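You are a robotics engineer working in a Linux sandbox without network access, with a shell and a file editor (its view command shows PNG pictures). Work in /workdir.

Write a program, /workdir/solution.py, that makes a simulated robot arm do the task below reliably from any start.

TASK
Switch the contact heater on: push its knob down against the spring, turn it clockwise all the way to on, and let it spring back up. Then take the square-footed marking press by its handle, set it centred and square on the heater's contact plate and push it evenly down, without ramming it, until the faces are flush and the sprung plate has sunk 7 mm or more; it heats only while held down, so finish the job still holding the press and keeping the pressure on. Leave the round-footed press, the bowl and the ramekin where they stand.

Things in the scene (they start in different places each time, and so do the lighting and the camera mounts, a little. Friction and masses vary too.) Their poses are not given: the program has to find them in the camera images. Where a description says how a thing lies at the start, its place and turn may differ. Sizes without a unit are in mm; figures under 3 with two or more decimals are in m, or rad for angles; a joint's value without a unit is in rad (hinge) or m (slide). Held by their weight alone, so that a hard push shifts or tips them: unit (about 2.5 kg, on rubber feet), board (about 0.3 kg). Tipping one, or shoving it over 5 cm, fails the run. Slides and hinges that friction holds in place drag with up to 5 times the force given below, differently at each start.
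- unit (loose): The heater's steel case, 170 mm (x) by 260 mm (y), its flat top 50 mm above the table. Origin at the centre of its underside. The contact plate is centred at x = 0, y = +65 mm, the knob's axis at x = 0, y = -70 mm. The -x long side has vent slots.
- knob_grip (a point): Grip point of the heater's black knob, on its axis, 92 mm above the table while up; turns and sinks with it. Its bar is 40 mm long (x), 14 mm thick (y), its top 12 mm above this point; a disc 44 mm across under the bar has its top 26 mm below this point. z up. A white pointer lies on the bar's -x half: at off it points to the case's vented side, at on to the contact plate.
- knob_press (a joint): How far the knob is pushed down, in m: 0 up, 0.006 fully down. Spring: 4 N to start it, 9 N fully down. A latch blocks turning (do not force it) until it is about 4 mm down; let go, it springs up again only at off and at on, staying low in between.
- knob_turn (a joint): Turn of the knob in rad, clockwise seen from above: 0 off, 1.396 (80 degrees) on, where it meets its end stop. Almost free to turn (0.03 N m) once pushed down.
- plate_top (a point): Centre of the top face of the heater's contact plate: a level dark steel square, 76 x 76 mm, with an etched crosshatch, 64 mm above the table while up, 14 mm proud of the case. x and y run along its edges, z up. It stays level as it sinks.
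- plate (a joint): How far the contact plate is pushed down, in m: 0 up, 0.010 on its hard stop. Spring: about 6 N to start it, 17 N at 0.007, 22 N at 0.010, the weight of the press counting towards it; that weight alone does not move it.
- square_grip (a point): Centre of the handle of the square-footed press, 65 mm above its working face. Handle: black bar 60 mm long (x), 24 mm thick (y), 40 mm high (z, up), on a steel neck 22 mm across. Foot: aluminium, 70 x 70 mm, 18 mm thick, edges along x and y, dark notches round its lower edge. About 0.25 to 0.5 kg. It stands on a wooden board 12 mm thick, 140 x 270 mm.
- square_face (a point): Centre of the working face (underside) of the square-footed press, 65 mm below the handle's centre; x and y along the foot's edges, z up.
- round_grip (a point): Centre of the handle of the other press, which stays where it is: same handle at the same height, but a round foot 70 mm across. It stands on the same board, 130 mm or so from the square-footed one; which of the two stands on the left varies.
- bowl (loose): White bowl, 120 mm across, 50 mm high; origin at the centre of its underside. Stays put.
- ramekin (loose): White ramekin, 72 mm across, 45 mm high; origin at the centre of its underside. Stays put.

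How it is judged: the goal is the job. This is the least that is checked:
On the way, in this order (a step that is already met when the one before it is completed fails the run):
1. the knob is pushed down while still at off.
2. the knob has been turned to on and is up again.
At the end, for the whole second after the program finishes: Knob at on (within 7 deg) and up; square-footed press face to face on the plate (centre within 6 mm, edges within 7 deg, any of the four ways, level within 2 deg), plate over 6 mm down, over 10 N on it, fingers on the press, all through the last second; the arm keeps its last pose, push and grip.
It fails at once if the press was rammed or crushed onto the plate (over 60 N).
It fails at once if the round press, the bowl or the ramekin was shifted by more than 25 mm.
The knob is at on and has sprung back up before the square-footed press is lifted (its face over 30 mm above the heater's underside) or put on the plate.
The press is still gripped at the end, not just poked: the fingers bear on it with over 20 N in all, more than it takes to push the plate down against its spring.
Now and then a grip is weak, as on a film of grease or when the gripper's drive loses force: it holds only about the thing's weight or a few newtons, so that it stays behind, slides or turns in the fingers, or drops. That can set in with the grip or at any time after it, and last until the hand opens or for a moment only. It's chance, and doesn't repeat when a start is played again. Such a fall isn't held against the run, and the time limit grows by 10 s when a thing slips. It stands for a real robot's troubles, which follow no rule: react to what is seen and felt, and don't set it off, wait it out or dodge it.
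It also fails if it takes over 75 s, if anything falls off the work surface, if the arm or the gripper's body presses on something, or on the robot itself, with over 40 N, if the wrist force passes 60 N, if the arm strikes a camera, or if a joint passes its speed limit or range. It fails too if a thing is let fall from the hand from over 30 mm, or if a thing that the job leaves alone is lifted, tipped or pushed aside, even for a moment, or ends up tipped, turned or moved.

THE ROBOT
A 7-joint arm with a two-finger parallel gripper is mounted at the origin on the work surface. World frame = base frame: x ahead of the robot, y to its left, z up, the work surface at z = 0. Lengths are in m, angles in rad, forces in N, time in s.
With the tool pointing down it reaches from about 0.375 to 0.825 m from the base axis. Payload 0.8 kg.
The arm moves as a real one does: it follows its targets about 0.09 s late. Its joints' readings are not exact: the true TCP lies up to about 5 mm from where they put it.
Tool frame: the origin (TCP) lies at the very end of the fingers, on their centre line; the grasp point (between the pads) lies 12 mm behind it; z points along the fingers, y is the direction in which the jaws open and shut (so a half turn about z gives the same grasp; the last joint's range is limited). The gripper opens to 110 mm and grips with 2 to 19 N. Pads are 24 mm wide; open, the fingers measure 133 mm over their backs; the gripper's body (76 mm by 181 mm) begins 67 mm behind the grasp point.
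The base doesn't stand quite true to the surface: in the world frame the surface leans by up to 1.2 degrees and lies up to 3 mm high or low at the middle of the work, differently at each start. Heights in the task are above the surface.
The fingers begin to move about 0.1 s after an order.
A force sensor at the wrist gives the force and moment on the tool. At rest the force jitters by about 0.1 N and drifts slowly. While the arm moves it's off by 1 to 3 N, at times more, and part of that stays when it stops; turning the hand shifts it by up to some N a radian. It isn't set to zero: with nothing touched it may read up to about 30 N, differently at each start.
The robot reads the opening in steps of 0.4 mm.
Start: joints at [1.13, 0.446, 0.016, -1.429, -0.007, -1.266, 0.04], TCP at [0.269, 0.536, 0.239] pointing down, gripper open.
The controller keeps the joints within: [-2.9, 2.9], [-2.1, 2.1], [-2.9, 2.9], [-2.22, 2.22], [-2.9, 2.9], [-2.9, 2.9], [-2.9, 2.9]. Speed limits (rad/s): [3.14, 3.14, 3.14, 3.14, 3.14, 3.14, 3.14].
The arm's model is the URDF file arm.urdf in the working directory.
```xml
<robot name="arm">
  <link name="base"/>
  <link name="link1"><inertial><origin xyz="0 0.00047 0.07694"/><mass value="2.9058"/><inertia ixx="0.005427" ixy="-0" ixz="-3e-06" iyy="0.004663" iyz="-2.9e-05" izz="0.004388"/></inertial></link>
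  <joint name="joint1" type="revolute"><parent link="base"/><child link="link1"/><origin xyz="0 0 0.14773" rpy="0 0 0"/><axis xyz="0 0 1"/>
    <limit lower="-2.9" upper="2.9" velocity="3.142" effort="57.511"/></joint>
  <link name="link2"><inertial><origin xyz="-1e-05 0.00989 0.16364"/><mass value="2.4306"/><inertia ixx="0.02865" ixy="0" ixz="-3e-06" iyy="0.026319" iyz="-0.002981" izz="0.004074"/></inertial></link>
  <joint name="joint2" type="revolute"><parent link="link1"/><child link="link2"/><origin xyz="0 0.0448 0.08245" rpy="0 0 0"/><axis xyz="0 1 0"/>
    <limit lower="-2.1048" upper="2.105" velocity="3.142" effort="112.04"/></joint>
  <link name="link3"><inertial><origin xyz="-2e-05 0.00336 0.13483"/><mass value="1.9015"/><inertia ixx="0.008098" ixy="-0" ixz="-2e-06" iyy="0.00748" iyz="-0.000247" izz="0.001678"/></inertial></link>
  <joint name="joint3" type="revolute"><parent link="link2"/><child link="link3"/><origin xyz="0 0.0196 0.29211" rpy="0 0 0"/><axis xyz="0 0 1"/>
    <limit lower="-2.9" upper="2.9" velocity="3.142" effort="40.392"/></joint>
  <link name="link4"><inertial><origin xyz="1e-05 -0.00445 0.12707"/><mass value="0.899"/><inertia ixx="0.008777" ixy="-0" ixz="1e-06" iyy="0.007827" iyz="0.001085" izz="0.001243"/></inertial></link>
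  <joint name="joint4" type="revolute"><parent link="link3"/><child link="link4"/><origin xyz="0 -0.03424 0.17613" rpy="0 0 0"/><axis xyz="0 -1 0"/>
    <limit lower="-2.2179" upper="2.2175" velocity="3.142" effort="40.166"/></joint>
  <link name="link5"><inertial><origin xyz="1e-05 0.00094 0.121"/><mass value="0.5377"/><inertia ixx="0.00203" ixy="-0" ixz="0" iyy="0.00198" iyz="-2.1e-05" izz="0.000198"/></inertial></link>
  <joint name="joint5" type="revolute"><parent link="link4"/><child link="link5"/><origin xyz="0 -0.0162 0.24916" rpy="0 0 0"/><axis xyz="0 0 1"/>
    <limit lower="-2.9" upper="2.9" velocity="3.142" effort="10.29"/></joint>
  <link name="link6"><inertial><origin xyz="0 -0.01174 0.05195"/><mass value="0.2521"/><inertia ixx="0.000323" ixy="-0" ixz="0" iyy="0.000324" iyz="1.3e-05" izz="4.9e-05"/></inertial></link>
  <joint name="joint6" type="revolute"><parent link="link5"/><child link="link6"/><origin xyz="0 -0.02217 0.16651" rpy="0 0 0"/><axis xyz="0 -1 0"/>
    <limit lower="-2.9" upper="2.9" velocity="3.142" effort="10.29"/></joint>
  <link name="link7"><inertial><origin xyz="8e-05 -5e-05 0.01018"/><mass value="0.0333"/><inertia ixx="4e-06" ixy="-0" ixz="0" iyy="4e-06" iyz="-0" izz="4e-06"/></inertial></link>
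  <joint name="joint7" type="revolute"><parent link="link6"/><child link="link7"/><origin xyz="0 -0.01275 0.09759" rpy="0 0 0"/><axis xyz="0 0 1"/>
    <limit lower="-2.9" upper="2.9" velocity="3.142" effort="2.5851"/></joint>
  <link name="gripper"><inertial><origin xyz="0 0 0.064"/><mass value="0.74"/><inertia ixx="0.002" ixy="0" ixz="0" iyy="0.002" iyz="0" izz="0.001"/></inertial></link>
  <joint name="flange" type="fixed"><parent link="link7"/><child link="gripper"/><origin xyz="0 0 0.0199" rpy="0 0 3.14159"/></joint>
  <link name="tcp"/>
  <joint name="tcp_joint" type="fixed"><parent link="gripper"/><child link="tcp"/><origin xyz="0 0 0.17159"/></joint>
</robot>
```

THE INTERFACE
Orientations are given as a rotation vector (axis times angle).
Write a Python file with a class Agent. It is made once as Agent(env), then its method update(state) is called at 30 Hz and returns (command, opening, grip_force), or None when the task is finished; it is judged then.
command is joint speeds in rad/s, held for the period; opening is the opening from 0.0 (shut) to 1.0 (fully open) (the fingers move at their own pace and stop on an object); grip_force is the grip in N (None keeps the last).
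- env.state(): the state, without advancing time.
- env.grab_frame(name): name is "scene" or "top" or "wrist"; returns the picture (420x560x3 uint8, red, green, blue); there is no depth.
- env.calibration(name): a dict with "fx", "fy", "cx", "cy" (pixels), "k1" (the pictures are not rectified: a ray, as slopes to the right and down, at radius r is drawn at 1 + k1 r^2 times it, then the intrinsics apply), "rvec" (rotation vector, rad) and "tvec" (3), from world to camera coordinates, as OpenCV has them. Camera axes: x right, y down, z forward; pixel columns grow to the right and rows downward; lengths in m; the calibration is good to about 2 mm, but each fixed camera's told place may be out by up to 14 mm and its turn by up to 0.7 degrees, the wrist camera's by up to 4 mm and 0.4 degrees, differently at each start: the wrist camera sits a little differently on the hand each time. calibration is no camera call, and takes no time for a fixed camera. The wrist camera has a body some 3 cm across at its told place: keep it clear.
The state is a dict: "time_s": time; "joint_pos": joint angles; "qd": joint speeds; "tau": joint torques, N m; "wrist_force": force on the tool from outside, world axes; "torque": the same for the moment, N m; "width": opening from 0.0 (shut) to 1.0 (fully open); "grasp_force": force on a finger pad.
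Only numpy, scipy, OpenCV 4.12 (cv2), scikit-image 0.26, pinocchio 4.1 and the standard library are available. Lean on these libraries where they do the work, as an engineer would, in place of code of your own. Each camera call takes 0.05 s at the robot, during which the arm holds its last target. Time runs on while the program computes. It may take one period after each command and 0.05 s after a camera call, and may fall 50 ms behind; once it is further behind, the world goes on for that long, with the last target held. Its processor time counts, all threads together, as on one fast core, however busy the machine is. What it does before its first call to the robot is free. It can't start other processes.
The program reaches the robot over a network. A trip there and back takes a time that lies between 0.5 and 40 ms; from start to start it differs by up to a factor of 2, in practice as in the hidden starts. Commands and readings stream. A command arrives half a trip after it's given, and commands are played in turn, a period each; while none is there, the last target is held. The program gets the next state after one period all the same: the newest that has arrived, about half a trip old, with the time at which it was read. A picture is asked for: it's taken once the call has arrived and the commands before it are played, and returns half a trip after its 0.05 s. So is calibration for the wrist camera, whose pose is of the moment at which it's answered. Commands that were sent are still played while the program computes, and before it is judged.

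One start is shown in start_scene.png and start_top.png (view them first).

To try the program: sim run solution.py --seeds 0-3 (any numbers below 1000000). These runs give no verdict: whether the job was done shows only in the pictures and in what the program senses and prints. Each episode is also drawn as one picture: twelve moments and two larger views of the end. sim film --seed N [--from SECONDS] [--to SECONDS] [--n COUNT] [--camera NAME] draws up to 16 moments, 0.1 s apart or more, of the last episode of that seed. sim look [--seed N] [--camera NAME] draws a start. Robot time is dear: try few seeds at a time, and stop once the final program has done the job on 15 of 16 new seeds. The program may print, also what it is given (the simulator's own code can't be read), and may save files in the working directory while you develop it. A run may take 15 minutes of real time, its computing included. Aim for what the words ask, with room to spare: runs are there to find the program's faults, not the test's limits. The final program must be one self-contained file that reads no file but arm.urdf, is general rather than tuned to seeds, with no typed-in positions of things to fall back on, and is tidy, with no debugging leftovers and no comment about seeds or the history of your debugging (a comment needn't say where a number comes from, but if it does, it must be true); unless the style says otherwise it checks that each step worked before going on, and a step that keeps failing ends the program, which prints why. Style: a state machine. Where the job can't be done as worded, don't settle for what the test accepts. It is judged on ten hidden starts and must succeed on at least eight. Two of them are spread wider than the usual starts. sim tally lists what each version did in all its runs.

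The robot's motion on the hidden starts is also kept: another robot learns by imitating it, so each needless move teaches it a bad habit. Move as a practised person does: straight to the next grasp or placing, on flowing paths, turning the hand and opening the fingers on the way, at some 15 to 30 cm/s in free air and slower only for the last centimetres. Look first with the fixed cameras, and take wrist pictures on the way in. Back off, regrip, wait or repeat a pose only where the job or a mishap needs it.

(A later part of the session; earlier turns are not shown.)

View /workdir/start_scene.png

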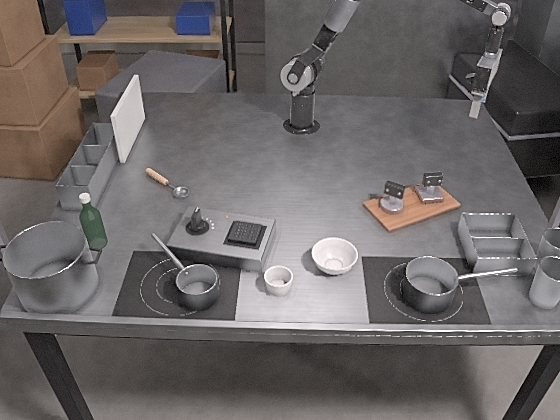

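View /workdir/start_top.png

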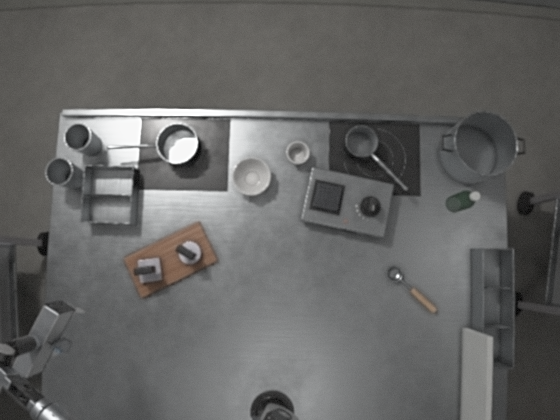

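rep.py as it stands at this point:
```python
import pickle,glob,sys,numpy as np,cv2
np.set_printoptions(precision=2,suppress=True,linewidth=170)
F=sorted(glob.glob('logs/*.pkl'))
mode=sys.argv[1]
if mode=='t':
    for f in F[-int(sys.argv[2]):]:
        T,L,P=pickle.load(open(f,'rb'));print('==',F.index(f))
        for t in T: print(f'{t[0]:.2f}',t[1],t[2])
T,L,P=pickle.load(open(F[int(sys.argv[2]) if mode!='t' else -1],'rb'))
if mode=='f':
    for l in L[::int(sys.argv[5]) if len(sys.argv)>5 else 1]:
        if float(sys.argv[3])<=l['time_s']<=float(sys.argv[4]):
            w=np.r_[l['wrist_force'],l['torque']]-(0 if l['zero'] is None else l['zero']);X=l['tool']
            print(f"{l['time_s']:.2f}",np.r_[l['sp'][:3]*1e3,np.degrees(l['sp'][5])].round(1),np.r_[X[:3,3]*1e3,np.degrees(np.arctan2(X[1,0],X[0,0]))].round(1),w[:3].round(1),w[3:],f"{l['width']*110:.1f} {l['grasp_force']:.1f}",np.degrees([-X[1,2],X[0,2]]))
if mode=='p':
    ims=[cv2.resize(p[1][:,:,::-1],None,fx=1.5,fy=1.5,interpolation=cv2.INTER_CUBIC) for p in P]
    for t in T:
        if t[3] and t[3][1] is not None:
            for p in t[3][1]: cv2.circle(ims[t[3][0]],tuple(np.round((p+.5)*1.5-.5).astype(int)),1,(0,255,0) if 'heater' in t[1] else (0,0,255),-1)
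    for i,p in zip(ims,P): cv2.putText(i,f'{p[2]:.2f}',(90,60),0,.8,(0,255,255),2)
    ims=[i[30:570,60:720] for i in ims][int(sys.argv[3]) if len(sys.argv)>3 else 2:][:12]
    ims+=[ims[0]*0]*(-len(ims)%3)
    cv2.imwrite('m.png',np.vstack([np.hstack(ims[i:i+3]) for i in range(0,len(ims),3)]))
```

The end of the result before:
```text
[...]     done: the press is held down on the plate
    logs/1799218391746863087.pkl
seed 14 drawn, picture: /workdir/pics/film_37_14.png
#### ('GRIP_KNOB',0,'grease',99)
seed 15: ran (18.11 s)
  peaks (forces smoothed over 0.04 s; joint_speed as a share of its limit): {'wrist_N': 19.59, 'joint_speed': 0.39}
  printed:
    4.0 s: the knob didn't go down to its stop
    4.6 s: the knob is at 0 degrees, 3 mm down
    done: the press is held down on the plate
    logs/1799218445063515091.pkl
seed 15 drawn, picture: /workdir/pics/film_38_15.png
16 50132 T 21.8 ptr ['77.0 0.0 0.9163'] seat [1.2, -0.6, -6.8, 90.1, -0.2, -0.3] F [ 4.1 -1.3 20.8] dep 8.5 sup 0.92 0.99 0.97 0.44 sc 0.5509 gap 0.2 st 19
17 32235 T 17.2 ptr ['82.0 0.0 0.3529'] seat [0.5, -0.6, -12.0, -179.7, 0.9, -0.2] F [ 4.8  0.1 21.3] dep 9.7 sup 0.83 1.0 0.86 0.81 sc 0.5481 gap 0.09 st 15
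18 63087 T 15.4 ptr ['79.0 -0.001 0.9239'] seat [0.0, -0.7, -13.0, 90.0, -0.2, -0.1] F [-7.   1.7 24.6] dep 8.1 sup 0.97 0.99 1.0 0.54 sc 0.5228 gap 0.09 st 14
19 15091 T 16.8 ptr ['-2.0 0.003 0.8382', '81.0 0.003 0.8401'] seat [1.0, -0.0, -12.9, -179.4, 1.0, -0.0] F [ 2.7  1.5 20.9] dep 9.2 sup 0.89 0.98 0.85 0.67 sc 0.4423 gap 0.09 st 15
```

```bash
cd /workdir; python rep.py t 4 | awk '/^==/{p=0;print} /GRIP_PRESS/{p=1} p' | grep -v 'score\|heater'; python rep.py f 16 10.6 14 3;  python rep.py f 18 11.6 15.5 3; python rep.py p 16 7
```

View /workdir/m.png

```text
== 16
11.22 GRIP_PRESS 
11.56   seat [-151.4, 429.8, -59.0, 134.7, -0.3, -0.1] sup 0.00 n 0
11.56 CARRY 
11.89   held [-0.2, 0.6, -53.5, 179.1, 0.0, 0.0] sup 0.44 n 73
11.89   inplace 1.0
13.54   held [2.7, 0.6, -76.4, 179.5, 0.0, 0.0] sup 0.70 n 82
13.54   inplace 0.0
13.82 FIND_PRESS 
14.43   press [474.9, -215.8, 60.9, 83.0, -0.9, -1.1] sup 1.00 n 59
14.43 REACH_PRESS 
14.62   press [474.8, -215.9, 61.6, 83.0, -0.9, -1.1] sup 0.97 n 59
15.11   press [474.8, -215.1, 60.9, 82.8, -0.9, -1.2] sup 1.00 n 58
15.82 GRIP_PRESS 
16.16   seat [-10.8, 20.0, -5.5, 93.2, -1.2, -1.0] sup 0.00 n 0
16.16 CARRY 
16.49   held [2.7, -3.3, -36.3, 179.5, -0.9, -1.1] sup 0.57 n 70
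16.49   inplace 0.0
16.57   held [3.8, 2.8, -31.8, 179.1, -0.9, -1.1] sup 0.79 n 72
16.57   inplace 0.0
16.86   held [3.8, 2.4, -31.8, 179.5, -0.9, -1.1] sup 0.72 n 72
16.86   inplace 1.0
17.24 PUSH_PRESS 
17.24 REGRIP 
17.91   seat [1.8, -1.9, 13.2, 90.0, -1.1, -1.2] sup 0.00 n 0
18.61   press [481.0, -232.6, 63.2, 79.9, 0.1, -0.0] sup 1.00 n 49
18.99 GRIP_PRESS 
19.32   seat [-1.2, 3.9, -3.9, 90.4, -0.3, 0.2] sup 0.00 n 0
19.32 CARRY 
19.62   held [0.5, 0.4, -52.8, 179.7, 0.1, 0.2] sup 0.75 n 73
19.62   inplace 0.0
19.72   held [1.7, 0.9, -47.8, 179.6, 0.1, 0.2] sup 0.76 n 74
19.72   inplace 0.0
19.97   held [1.8, 0.8, -47.8, 179.7, 0.1, 0.2] sup 0.58 n 74
19.97   inplace 1.0
20.35 PUSH_PRESS 
21.58 CHECK_SEAT 
21.58   held [1.7, 0.5, -47.8, 179.5, 0.1, 0.2] sup 0.50 n 74
21.58   inplace 1.0
21.58   seat [1.2, -0.6, -6.8, 90.1, -0.2, -0.3] sup 0.00 n 0
== 17
9.82 GRIP_PRESS 
10.16   seat [-63.3, 182.3, -54.0, 145.9, 0.1, -0.2] sup 0.00 n 0
10.16 CARRY 
10.49   held [-0.3, -0.2, -51.7, -179.7, 0.0, 0.0] sup 0.92 n 73
10.49   inplace 0.0
11.21   held [-0.1, -0.1, -51.7, -179.6, 0.0, 0.0] sup 0.81 n 73
11.21   inplace 1.0
11.53   held [0.1, -0.3, -51.7, -179.4, 0.0, 0.0] sup 0.89 n 73
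11.53   inplace 1.0
11.91 PUSH_PRESS 
12.57 REGRIP 
12.91   seat [-3.0, -0.2, -12.6, 180.0, 0.6, -0.1] sup 0.00 n 0
13.61   press [548.9, -117.1, 61.2, 171.7, -0.0, -0.0] sup 0.86 n 50
13.99 GRIP_PRESS 
14.32   seat [4.7, 1.3, -2.7, 179.1, 0.3, -0.2] sup 0.00 n 0
14.32 CARRY 
14.62   held [-5.0, -0.2, -54.0, -179.5, -0.1, -0.0] sup 0.94 n 71
14.62   inplace 0.0
14.71   held [-5.1, -0.2, -54.1, -179.6, -0.1, -0.0] sup 0.87 n 71
14.71   inplace 1.0
14.99   held [-5.1, -0.2, -54.1, -179.7, -0.1, -0.0] sup 0.83 n 71
14.99   inplace 1.0
15.38 PUSH_PRESS 
16.98 CHECK_SEAT 
16.98   held [-5.1, -0.1, -54.0, -179.3, -0.1, -0.0] sup 0.89 n 71
16.98   inplace 1.0
16.98   seat [0.5, -0.6, -12.0, -179.7, 0.9, -0.2] sup 0.00 n 0
== 18
9.86 GRIP_PRESS 
10.19   seat [114.3, 150.0, -56.6, 93.9, -0.4, 0.1] sup 0.00 n 0
10.19 CARRY 
10.53   held [-0.2, 0.4, -51.8, -179.9, 0.1, 0.1] sup 0.74 n 74
10.53   inplace 0.0
11.24   held [-1.4, 0.9, -53.3, 179.4, 0.2, 0.1] sup 0.54 n 74
11.24   inplace 0.0
11.56   held [-0.4, 0.1, -51.7, -179.9, 0.1, 0.1] sup 0.78 n 73
11.56   inplace 0.0
11.94 PUSH_PRESS 
12.64 REGRIP 
13.01   seat [-0.6, 0.6, -12.7, 90.0, -0.2, -0.2] sup 0.00 n 0
13.71   press [556.1, -67.6, 60.7, 103.0, 0.0, -0.0] sup 1.00 n 48
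14.09 GRIP_PRESS 
14.43   seat [-1.7, 0.2, -4.2, 89.9, -0.4, 0.1] sup 0.00 n 0
14.43 PUSH_PRESS 
15.19 CHECK_SEAT 
15.19   held [0.0, -0.1, -52.4, -179.9, 0.0, 0.1] sup 0.74 n 74
15.19   inplace 0.0
15.19   seat [0.0, -0.7, -13.0, 90.0, -0.2, -0.1] sup 0.00 n 0
== 19
11.88 GRIP_PRESS 
12.21   seat [100.1, -551.8, -62.5, 159.0, 0.3, 0.4] sup 0.00 n 0
12.21 CARRY 
12.54   held [-2.0, 1.0, -54.5, 180.0, -0.1, 0.0] sup 0.68 n 73
12.54   inplace 0.0
14.53   held [-2.4, 1.2, -54.4, 179.5, -0.1, 0.0] sup 0.67 n 73
14.53   inplace 1.0
15.14   held [-2.4, 0.5, -54.5, -179.9, -0.1, 0.0] sup 0.74 n 72
15.14   inplace 1.0
15.53 PUSH_PRESS 
16.62 CHECK_SEAT 
16.62   held [-2.3, 0.4, -54.4, -179.3, -0.1, 0.0] sup 0.85 n 72
16.62   inplace 1.0
16.62   seat [1.0, -0.0, -12.9, -179.4, 1.0, -0.0] sup 0.00 n 0
10.66 [409.2 213.1 100.3 -55.6] [412.3 214.7 116.  -55.6] [ 0.3 -0.3 -0.1] [-0.04 -0.02 -0.  ] 56.1 0.0 [-0.2   0.42]
10.76 [409.4 213.2  86.1 -55.7] [412.1 214.3 104.6 -55.6] [ 0.8 -1.3 -0.4] [-0.03 -0.03 -0.01] 51.1 0.0 [-0.19  0.39]
10.86 [409.6 213.4  72.5 -55.7] [411.6 213.9  90.  -55.7] [ 0.7 -0.1 -0.6] [-0.02 -0.02 -0.01] 40.4 0.0 [-0.12  0.27]
10.96 [409.7 213.4  63.2 -55.7] [411.5 214.   75.9 -55.7] [ 0.5  0.2 -0.7] [-0.01 -0.03 -0.01] 38.5 0.0 [-0.08  0.19]
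11.06 [409.7 213.4  59.2 -55.7] [411.  213.8  65.3 -55.7] [ 1.  -0.4 -0.9] [-0.02 -0.02 -0.01] 38.1 0.0 [-0.04  0.09]
11.16 [409.7 213.4  58.6 -55.7] [410.5 213.6  60.2 -55.7] [ 0.6 -0.6 -1.3] [-0.02 -0.02 -0.02] 38.1 0.0 [-0.01  0.05]
11.26 [409.7 213.4  58.6 -55.7] [410.5 213.7  59.3 -55.7] [-0.1 -0.1  0.1] [-0.01  0.01  0.01] 38.1 0.0 [-0.03  0.08]
11.36 [409.7 213.4  58.6 -55.7] [410.1 213.5  59.3 -55.7] [-0.2  0.1 -0. ] [-0.01  0.01  0.01] 36.5 0.0 [-0.04  0.09]
11.46 [409.6 213.4  58.6 -55.7] [409.6 213.3  59.2 -55.7] [-3.8 -1.8  3.9] [-0.32  0.61  0.05] 25.0 19.0 [-0.    0.03]
11.56 [409.6 213.4  58.7 -55.7] [409.6 213.3  59.1 -55.7] [1.  0.5 2.3] [ 0.1  -0.21  0.  ] 24.2 19.0 [-0.02  0.08]
11.66 [409.6 213.4  61.2 -55.7] [409.5 213.2  59.1 -55.7] [1.5 0.9 3.3] [ 0.15 -0.3  -0.  ] 24.2 19.0 [-0.03  0.09]
11.76 [409.6 213.4  70.9 -55.7] [407.8 212.4  59.1 -55.7] [ 0.4  0.8 -3.8] [ 0.04 -0.15  0.01] 24.2 19.0 [ 0.13 -0.23]
11.86 [409.6 213.4  88.5 -55.7] [405.  210.8  64.7 -55.7] [-0.7 -0.2 -6.4] [-0.06  0.07  0.01] 23.8 19.0 [ 0.41 -0.74]
12.01 [410.  211.4 109.7 -55.9] [407.8 212.2  86.4 -55.7] [ 1.2 -0.2 -4.6] [ 0.06 -0.15  0.01] 24.2 19.0 [ 0.19 -0.32]
12.11 [411.5 201.3 128.3 -56.9] [407.1 210.8 103.2 -55.8] [-0.1  0.4 -4.4] [0.01 0.01 0.02] 23.8 19.0 [ 0.25 -0.47]
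12.21 [414.7 181.  139.4 -58.9] [408.8 204.9 122.9 -56.4] [-1.2  1.8 -3.7] [0.16 0.03 0.03] 23.8 19.0 [ 0.08 -0.27]
12.31 [419.  154.3 142.9 -61.6] [412.5 187.6 136.4 -58.1] [-0.6  1.7 -3.2] [0.12 0.08 0.04] 23.8 19.0 [-0.01 -0.1 ]
12.41 [423.3 126.6 143.  -64.3] [420.2 162.3 143.6 -60.8] [-0.1  1.  -3.9] [ 0.01 -0.07  0.05] 23.8 19.0 [-0.12  0.27]
12.51 [427.7  99.  143.  -67.1] [425.9 134.3 145.  -63.6] [ 0.2  0.6 -3.4] [-0.02  0.01  0.05] 23.8 19.0 [-0.11  0.34]
12.61 [432.1  71.3 143.  -69.8] [429.6 105.9 144.5 -66.4] [-0.5  0.7 -3.3] [-0.02  0.02  0.07] 23.8 19.0 [-0.03  0.18]
12.71 [436.4  43.6 143.  -72.6] [433.9  77.9 144.5 -69.2] [ 0.1  1.  -5.2] [-0.02 -0.01  0.08] 23.8 19.0 [-0.02  0.16]
12.81 [440.8  16.  143.  -75.3] [437.2  50.  144.7 -71.9] [-0.3  0.6 -3.1] [ 0.02 -0.02  0.08] 23.8 19.0 [-0.03  0.19]
12.91 [445.1 -11.7 143.  -78.1] [439.3  22.  144.1 -74.7] [ 0.2  1.  -3.1] [0.01 0.08 0.1 ] 23.8 19.0 [-0.02  0.09]
13.01 [449.5 -39.3 143.  -80.8] [443.1  -5.7 143.9 -77.4] [ 0.5  0.3 -3.8] [0.03 0.02 0.11] 23.8 19.0 [-0.01  0.04]
13.11 [453.9 -67.  143.  -83.6] [447.7 -33.1 144.  -80.2] [ 0.2  1.1 -3.9] [0.04 0.   0.11] 23.8 19.0 [-0.02  0.07]
13.21 [458.2 -94.7 143.  -86.3] [452.2 -60.7 144.  -82.9] [ 0.1 -0.2 -4.1] [0.06 0.01 0.1 ] 23.8 19.0 [-0.01  0.06]
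13.31 [ 462.6 -122.3  143.   -89.1] [456.6 -88.2 144.  -85.7] [ 0.9  0.5 -5.2] [0.06 0.01 0.11] 23.8 19.0 [-0.01  0.05]
13.41 [ 467.  -150.   143.   -91.8] [ 461.  -116.1  144.   -88.5] [-0.2  1.1 -3.9] [0.08 0.   0.11] 23.8 19.0 [0.   0.04]
13.51 [ 471.3 -177.6  143.   -94.6] [ 465.  -144.5  144.1  -91.3] [ 0.5 -0.9 -4.6] [0.08 0.01 0.11] 23.8 19.0 [0.05 0.03]
13.66 [ 475.7 -204.   147.3  -97.2] [ 469.8 -179.6  144.3  -94.8] [-0.7  0.2 -4.7] [ 0.11 -0.03  0.11] 24.2 19.0 [0.14 0.04]
13.76 [ 479.4 -223.   160.7  -98.9] [ 471.8 -199.8  147.3  -96.9] [-0.1 -0.5 -4.7] [0.11 0.08 0.11] 23.8 19.0 [ 0.01 -0.19]
13.86 [ 480.3 -226.4  164.3  -99.3] [ 476.9 -220.8  159.6  -98.8] [ 0.1 -1.   2. ] [ 0.03 -0.01  0.09] 6.5 0.0 [0.08 0.05]
13.96 [ 480.2 -218.4  171.2  -99.3] [ 480.2 -228.9  166.1  -99.5] [ 0.6 -1.2  0.2] [ 0.   -0.02  0.08] 3.1 0.0 [0.23 0.24]
11.71 [557.8 -67.9 137.7 -77. ] [559.2 -68.5 141.1 -77.2] [0.7 1.  0. ] [ 0.15 -0.07 -0.01] 23.8 19.0 [0.06 0.17]
11.81 [557.3 -67.8 129.1 -77. ] [558.6 -70.5 139.8 -77.3] [0.6 0.5 0.3] [ 0.12 -0.06 -0.01] 23.8 19.0 [0.1  0.25]
11.91 [556.8 -67.7 120.5 -77. ] [559.2 -68.9 134.8 -77.1] [0.6 1.4 0.6] [ 0.2  -0.12 -0.01] 23.8 19.0 [0.07 0.53]
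12.01 [556.7 -67.7 115.8 -77. ] [557.8 -67.7 124.8 -77. ] [0.1 1.  0.2] [ 0.19 -0.06 -0.  ] 23.8 19.0 [0.02 0.33]
12.11 [556.7 -67.7 113.  -77. ] [556.8 -67.5 117.7 -77. ] [ 0.   0.9 -0.5] [ 0.18 -0.06 -0.01] 23.8 19.0 [0.01 0.1 ]
12.21 [556.7 -67.7 110.2 -77. ] [557.2 -67.7 114.5 -77. ] [ 0.5  1.  -0.2] [ 0.17 -0.1  -0.01] 23.8 19.0 [0.02 0.13]
12.31 [556.1 -67.6 107.4 -77. ] [557.8 -67.8 112.6 -77. ] [-1.3  1.6  6.8] [ 0.27  0.23 -0.  ] 24.2 19.0 [0.04 0.19]
12.41 [555.  -67.4 104.6 -77. ] [558.5 -68.1 111.  -77. ] [-1.1  1.2  8.4] [ 0.22  0.15 -0.  ] 23.8 19.0 [0.07 0.38]
12.51 [553.8 -67.2 101.8 -77. ] [558.5 -68.1 108.3 -77. ] [2.2 0.6 8.5] [ 0.17 -0.36 -0.01] 24.2 19.0 [0.09 0.53]
12.61 [552.8 -67.1  99.  -77. ] [557.4 -67.5 105.1 -77. ] [2.2 1.  8.7] [ 0.18 -0.44 -0.01] 24.2 19.0 [0.06 0.5 ]
12.71 [553.8 -67.2 101.5 -77. ] [555.1 -67.1 101.6 -77. ] [2.4 1.1 8.2] [ 0.21 -0.44 -0.01] 23.8 19.0 [0.03 0.26]
12.81 [555.4 -67.4 104.  -77. ] [554.3 -67.1 101.2 -77. ] [2.8 0.9 8.4] [ 0.19 -0.52 -0.02] 24.2 19.0 [0.02 0.11]
12.91 [557.5 -67.6 106.5 -77. ] [552.4 -67.1 101.4 -77. ] [1.5 1.4 7.2] [ 0.21 -0.38  0.01] 24.2 19.0 [-0.01 -0.32]
13.01 [559.  -67.8 107.9 -77. ] [552.8 -67.2 103.  -77. ] [ 0.3  1.4 -0.4] [ 0.18 -0.13 -0.  ] 24.2 19.0 [-0.05 -0.54]
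13.11 [559.  -67.8 107.9 -77. ] [554.8 -67.3 104.7 -77. ] [ 0.5  1.1 -0. ] [ 0.18 -0.11  0.  ] 23.8 19.0 [-0.04 -0.48]
13.21 [559.  -67.8 108.  -77. ] [557.8 -67.8 106.7 -77. ] [0.5 1.2 4.1] [ 0.18 -0.09 -0.01] 32.7 0.0 [ 0.01 -0.18]
13.31 [559.  -67.8 109.9 -77. ] [558.7 -67.9 107.4 -77. ] [0.2 0.9 4. ] [ 0.19 -0.08 -0.  ] 46.1 0.0 [ 0.02 -0.09]
13.41 [559.  -67.8 114.5 -77. ] [558.5 -67.8 108.  -77. ] [-0.   1.   3.5] [ 0.18 -0.07  0.  ] 54.6 0.0 [ 0.  -0.2]
13.51 [559.  -67.8 117.5 -77. ] [558.6 -67.8 112.1 -77. ] [-0.2  0.6  4.1] [ 0.19 -0.07 -0.  ] 55.8 0.0 [-0.  -0.2]
13.61 [559.  -67.8 117.8 -77. ] [559.5 -67.9 116.8 -77. ] [0.7 0.8 4.2] [ 0.18 -0.08 -0.01] 56.1 0.0 [0.02 0.01]
13.71 [558.9 -67.7 117.8 -77. ] [559.7 -67.9 118.3 -77. ] [0.4 0.8 3.9] [ 0.18 -0.07  0.  ] 56.1 0.0 [0.02 0.08]
13.86 [557.3 -67.7 115.5 -77. ] [559.7 -67.8 118.4 -77. ] [0.4 0.9 4. ] [ 0.18 -0.07 -0.01] 56.1 0.0 [0.02 0.08]
13.96 [556.1 -67.6 113.7 -77. ] [561.  -67.9 118.4 -77. ] [1.  1.  4.3] [ 0.19 -0.1  -0.01] 47.3 0.0 [0.04 0.36]
14.06 [556.1 -67.6 113.7 -77. ] [559.8 -67.9 116.7 -77. ] [0.6 1.4 3.8] [ 0.19 -0.07 -0.01] 39.2 0.0 [0.04 0.37]
14.16 [556.1 -67.6 113.7 -77. ] [558.3 -67.7 115.5 -77. ] [-0.1 -0.4  0.3] [-0.01 -0.    0.01] 38.1 0.0 [0.03 0.25]
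14.26 [556.1 -67.6 113.7 -77. ] [557.7 -67.7 115.  -77. ] [-0.  -0.   0.4] [-0.   -0.01  0.01] 33.1 0.0 [0.03 0.18]
14.36 [556.1 -67.6 113.7 -77. ] [557.3 -67.8 114.8 -77. ] [ 0.2 -0.2  0.3] [ 0.   -0.13  0.01] 23.8 19.0 [0.04 0.17]
14.46 [556.1 -67.5 111.8 -77. ] [557.3 -67.8 114.7 -77. ] [ 0.2 -0.2  0. ] [-0.01 -0.06  0.01] 23.8 19.0 [0.03 0.16]
14.56 [556.2 -67.5 109.  -77. ] [557.3 -67.8 114.4 -77. ] [-1.  -0.2  2.5] [0.02 0.24 0.01] 23.8 19.0 [0.03 0.23]
14.66 [555.8 -67.3 106.2 -77. ] [557.3 -67.8 113.3 -77. ] [-1.6 -0.1  4.8] [ 0.07  0.57 -0.02] 23.8 19.0 [0.05 0.34]
14.76 [555.4 -67.1 103.4 -77. ] [557.3 -67.9 111.  -77. ] [-2.   0.1  8.4] [ 0.11  0.7  -0.03] 23.8 19.0 [0.06 0.38]
14.86 [555.  -66.9 100.6 -77. ] [557.3 -67.8 109.  -77. ] [-2.8  0.5 11.7] [0.16 0.9  0.01] 23.8 19.0 [0.06 0.4 ]
14.96 [554.6 -66.8  98.1 -77. ] [557.3 -67.8 107.1 -77. ] [-4.   0.7 14.5] [0.2  1.01 0.01] 23.8 19.0 [0.06 0.43]
15.06 [554.4 -66.6  96.2 -77. ] [557.4 -67.8 105.4 -77. ] [-4.6  0.6 17.3] [0.23 1.16 0.01] 23.8 19.0 [0.07 0.46]
15.16 [554.7 -66.5  96.2 -77. ] [557.4 -67.8 104.6 -77. ] [-6.8  1.6 24.3] [0.4  1.53 0.03] 23.8 19.0 [0.07 0.48]
15.32 [554.7 -66.5  96.2 -77. ] [557.4 -67.8 104.6 -77. ] [-7.   1.7 24.6] [0.4  1.62 0.02] 23.8 19.0 [0.07 0.48]
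```

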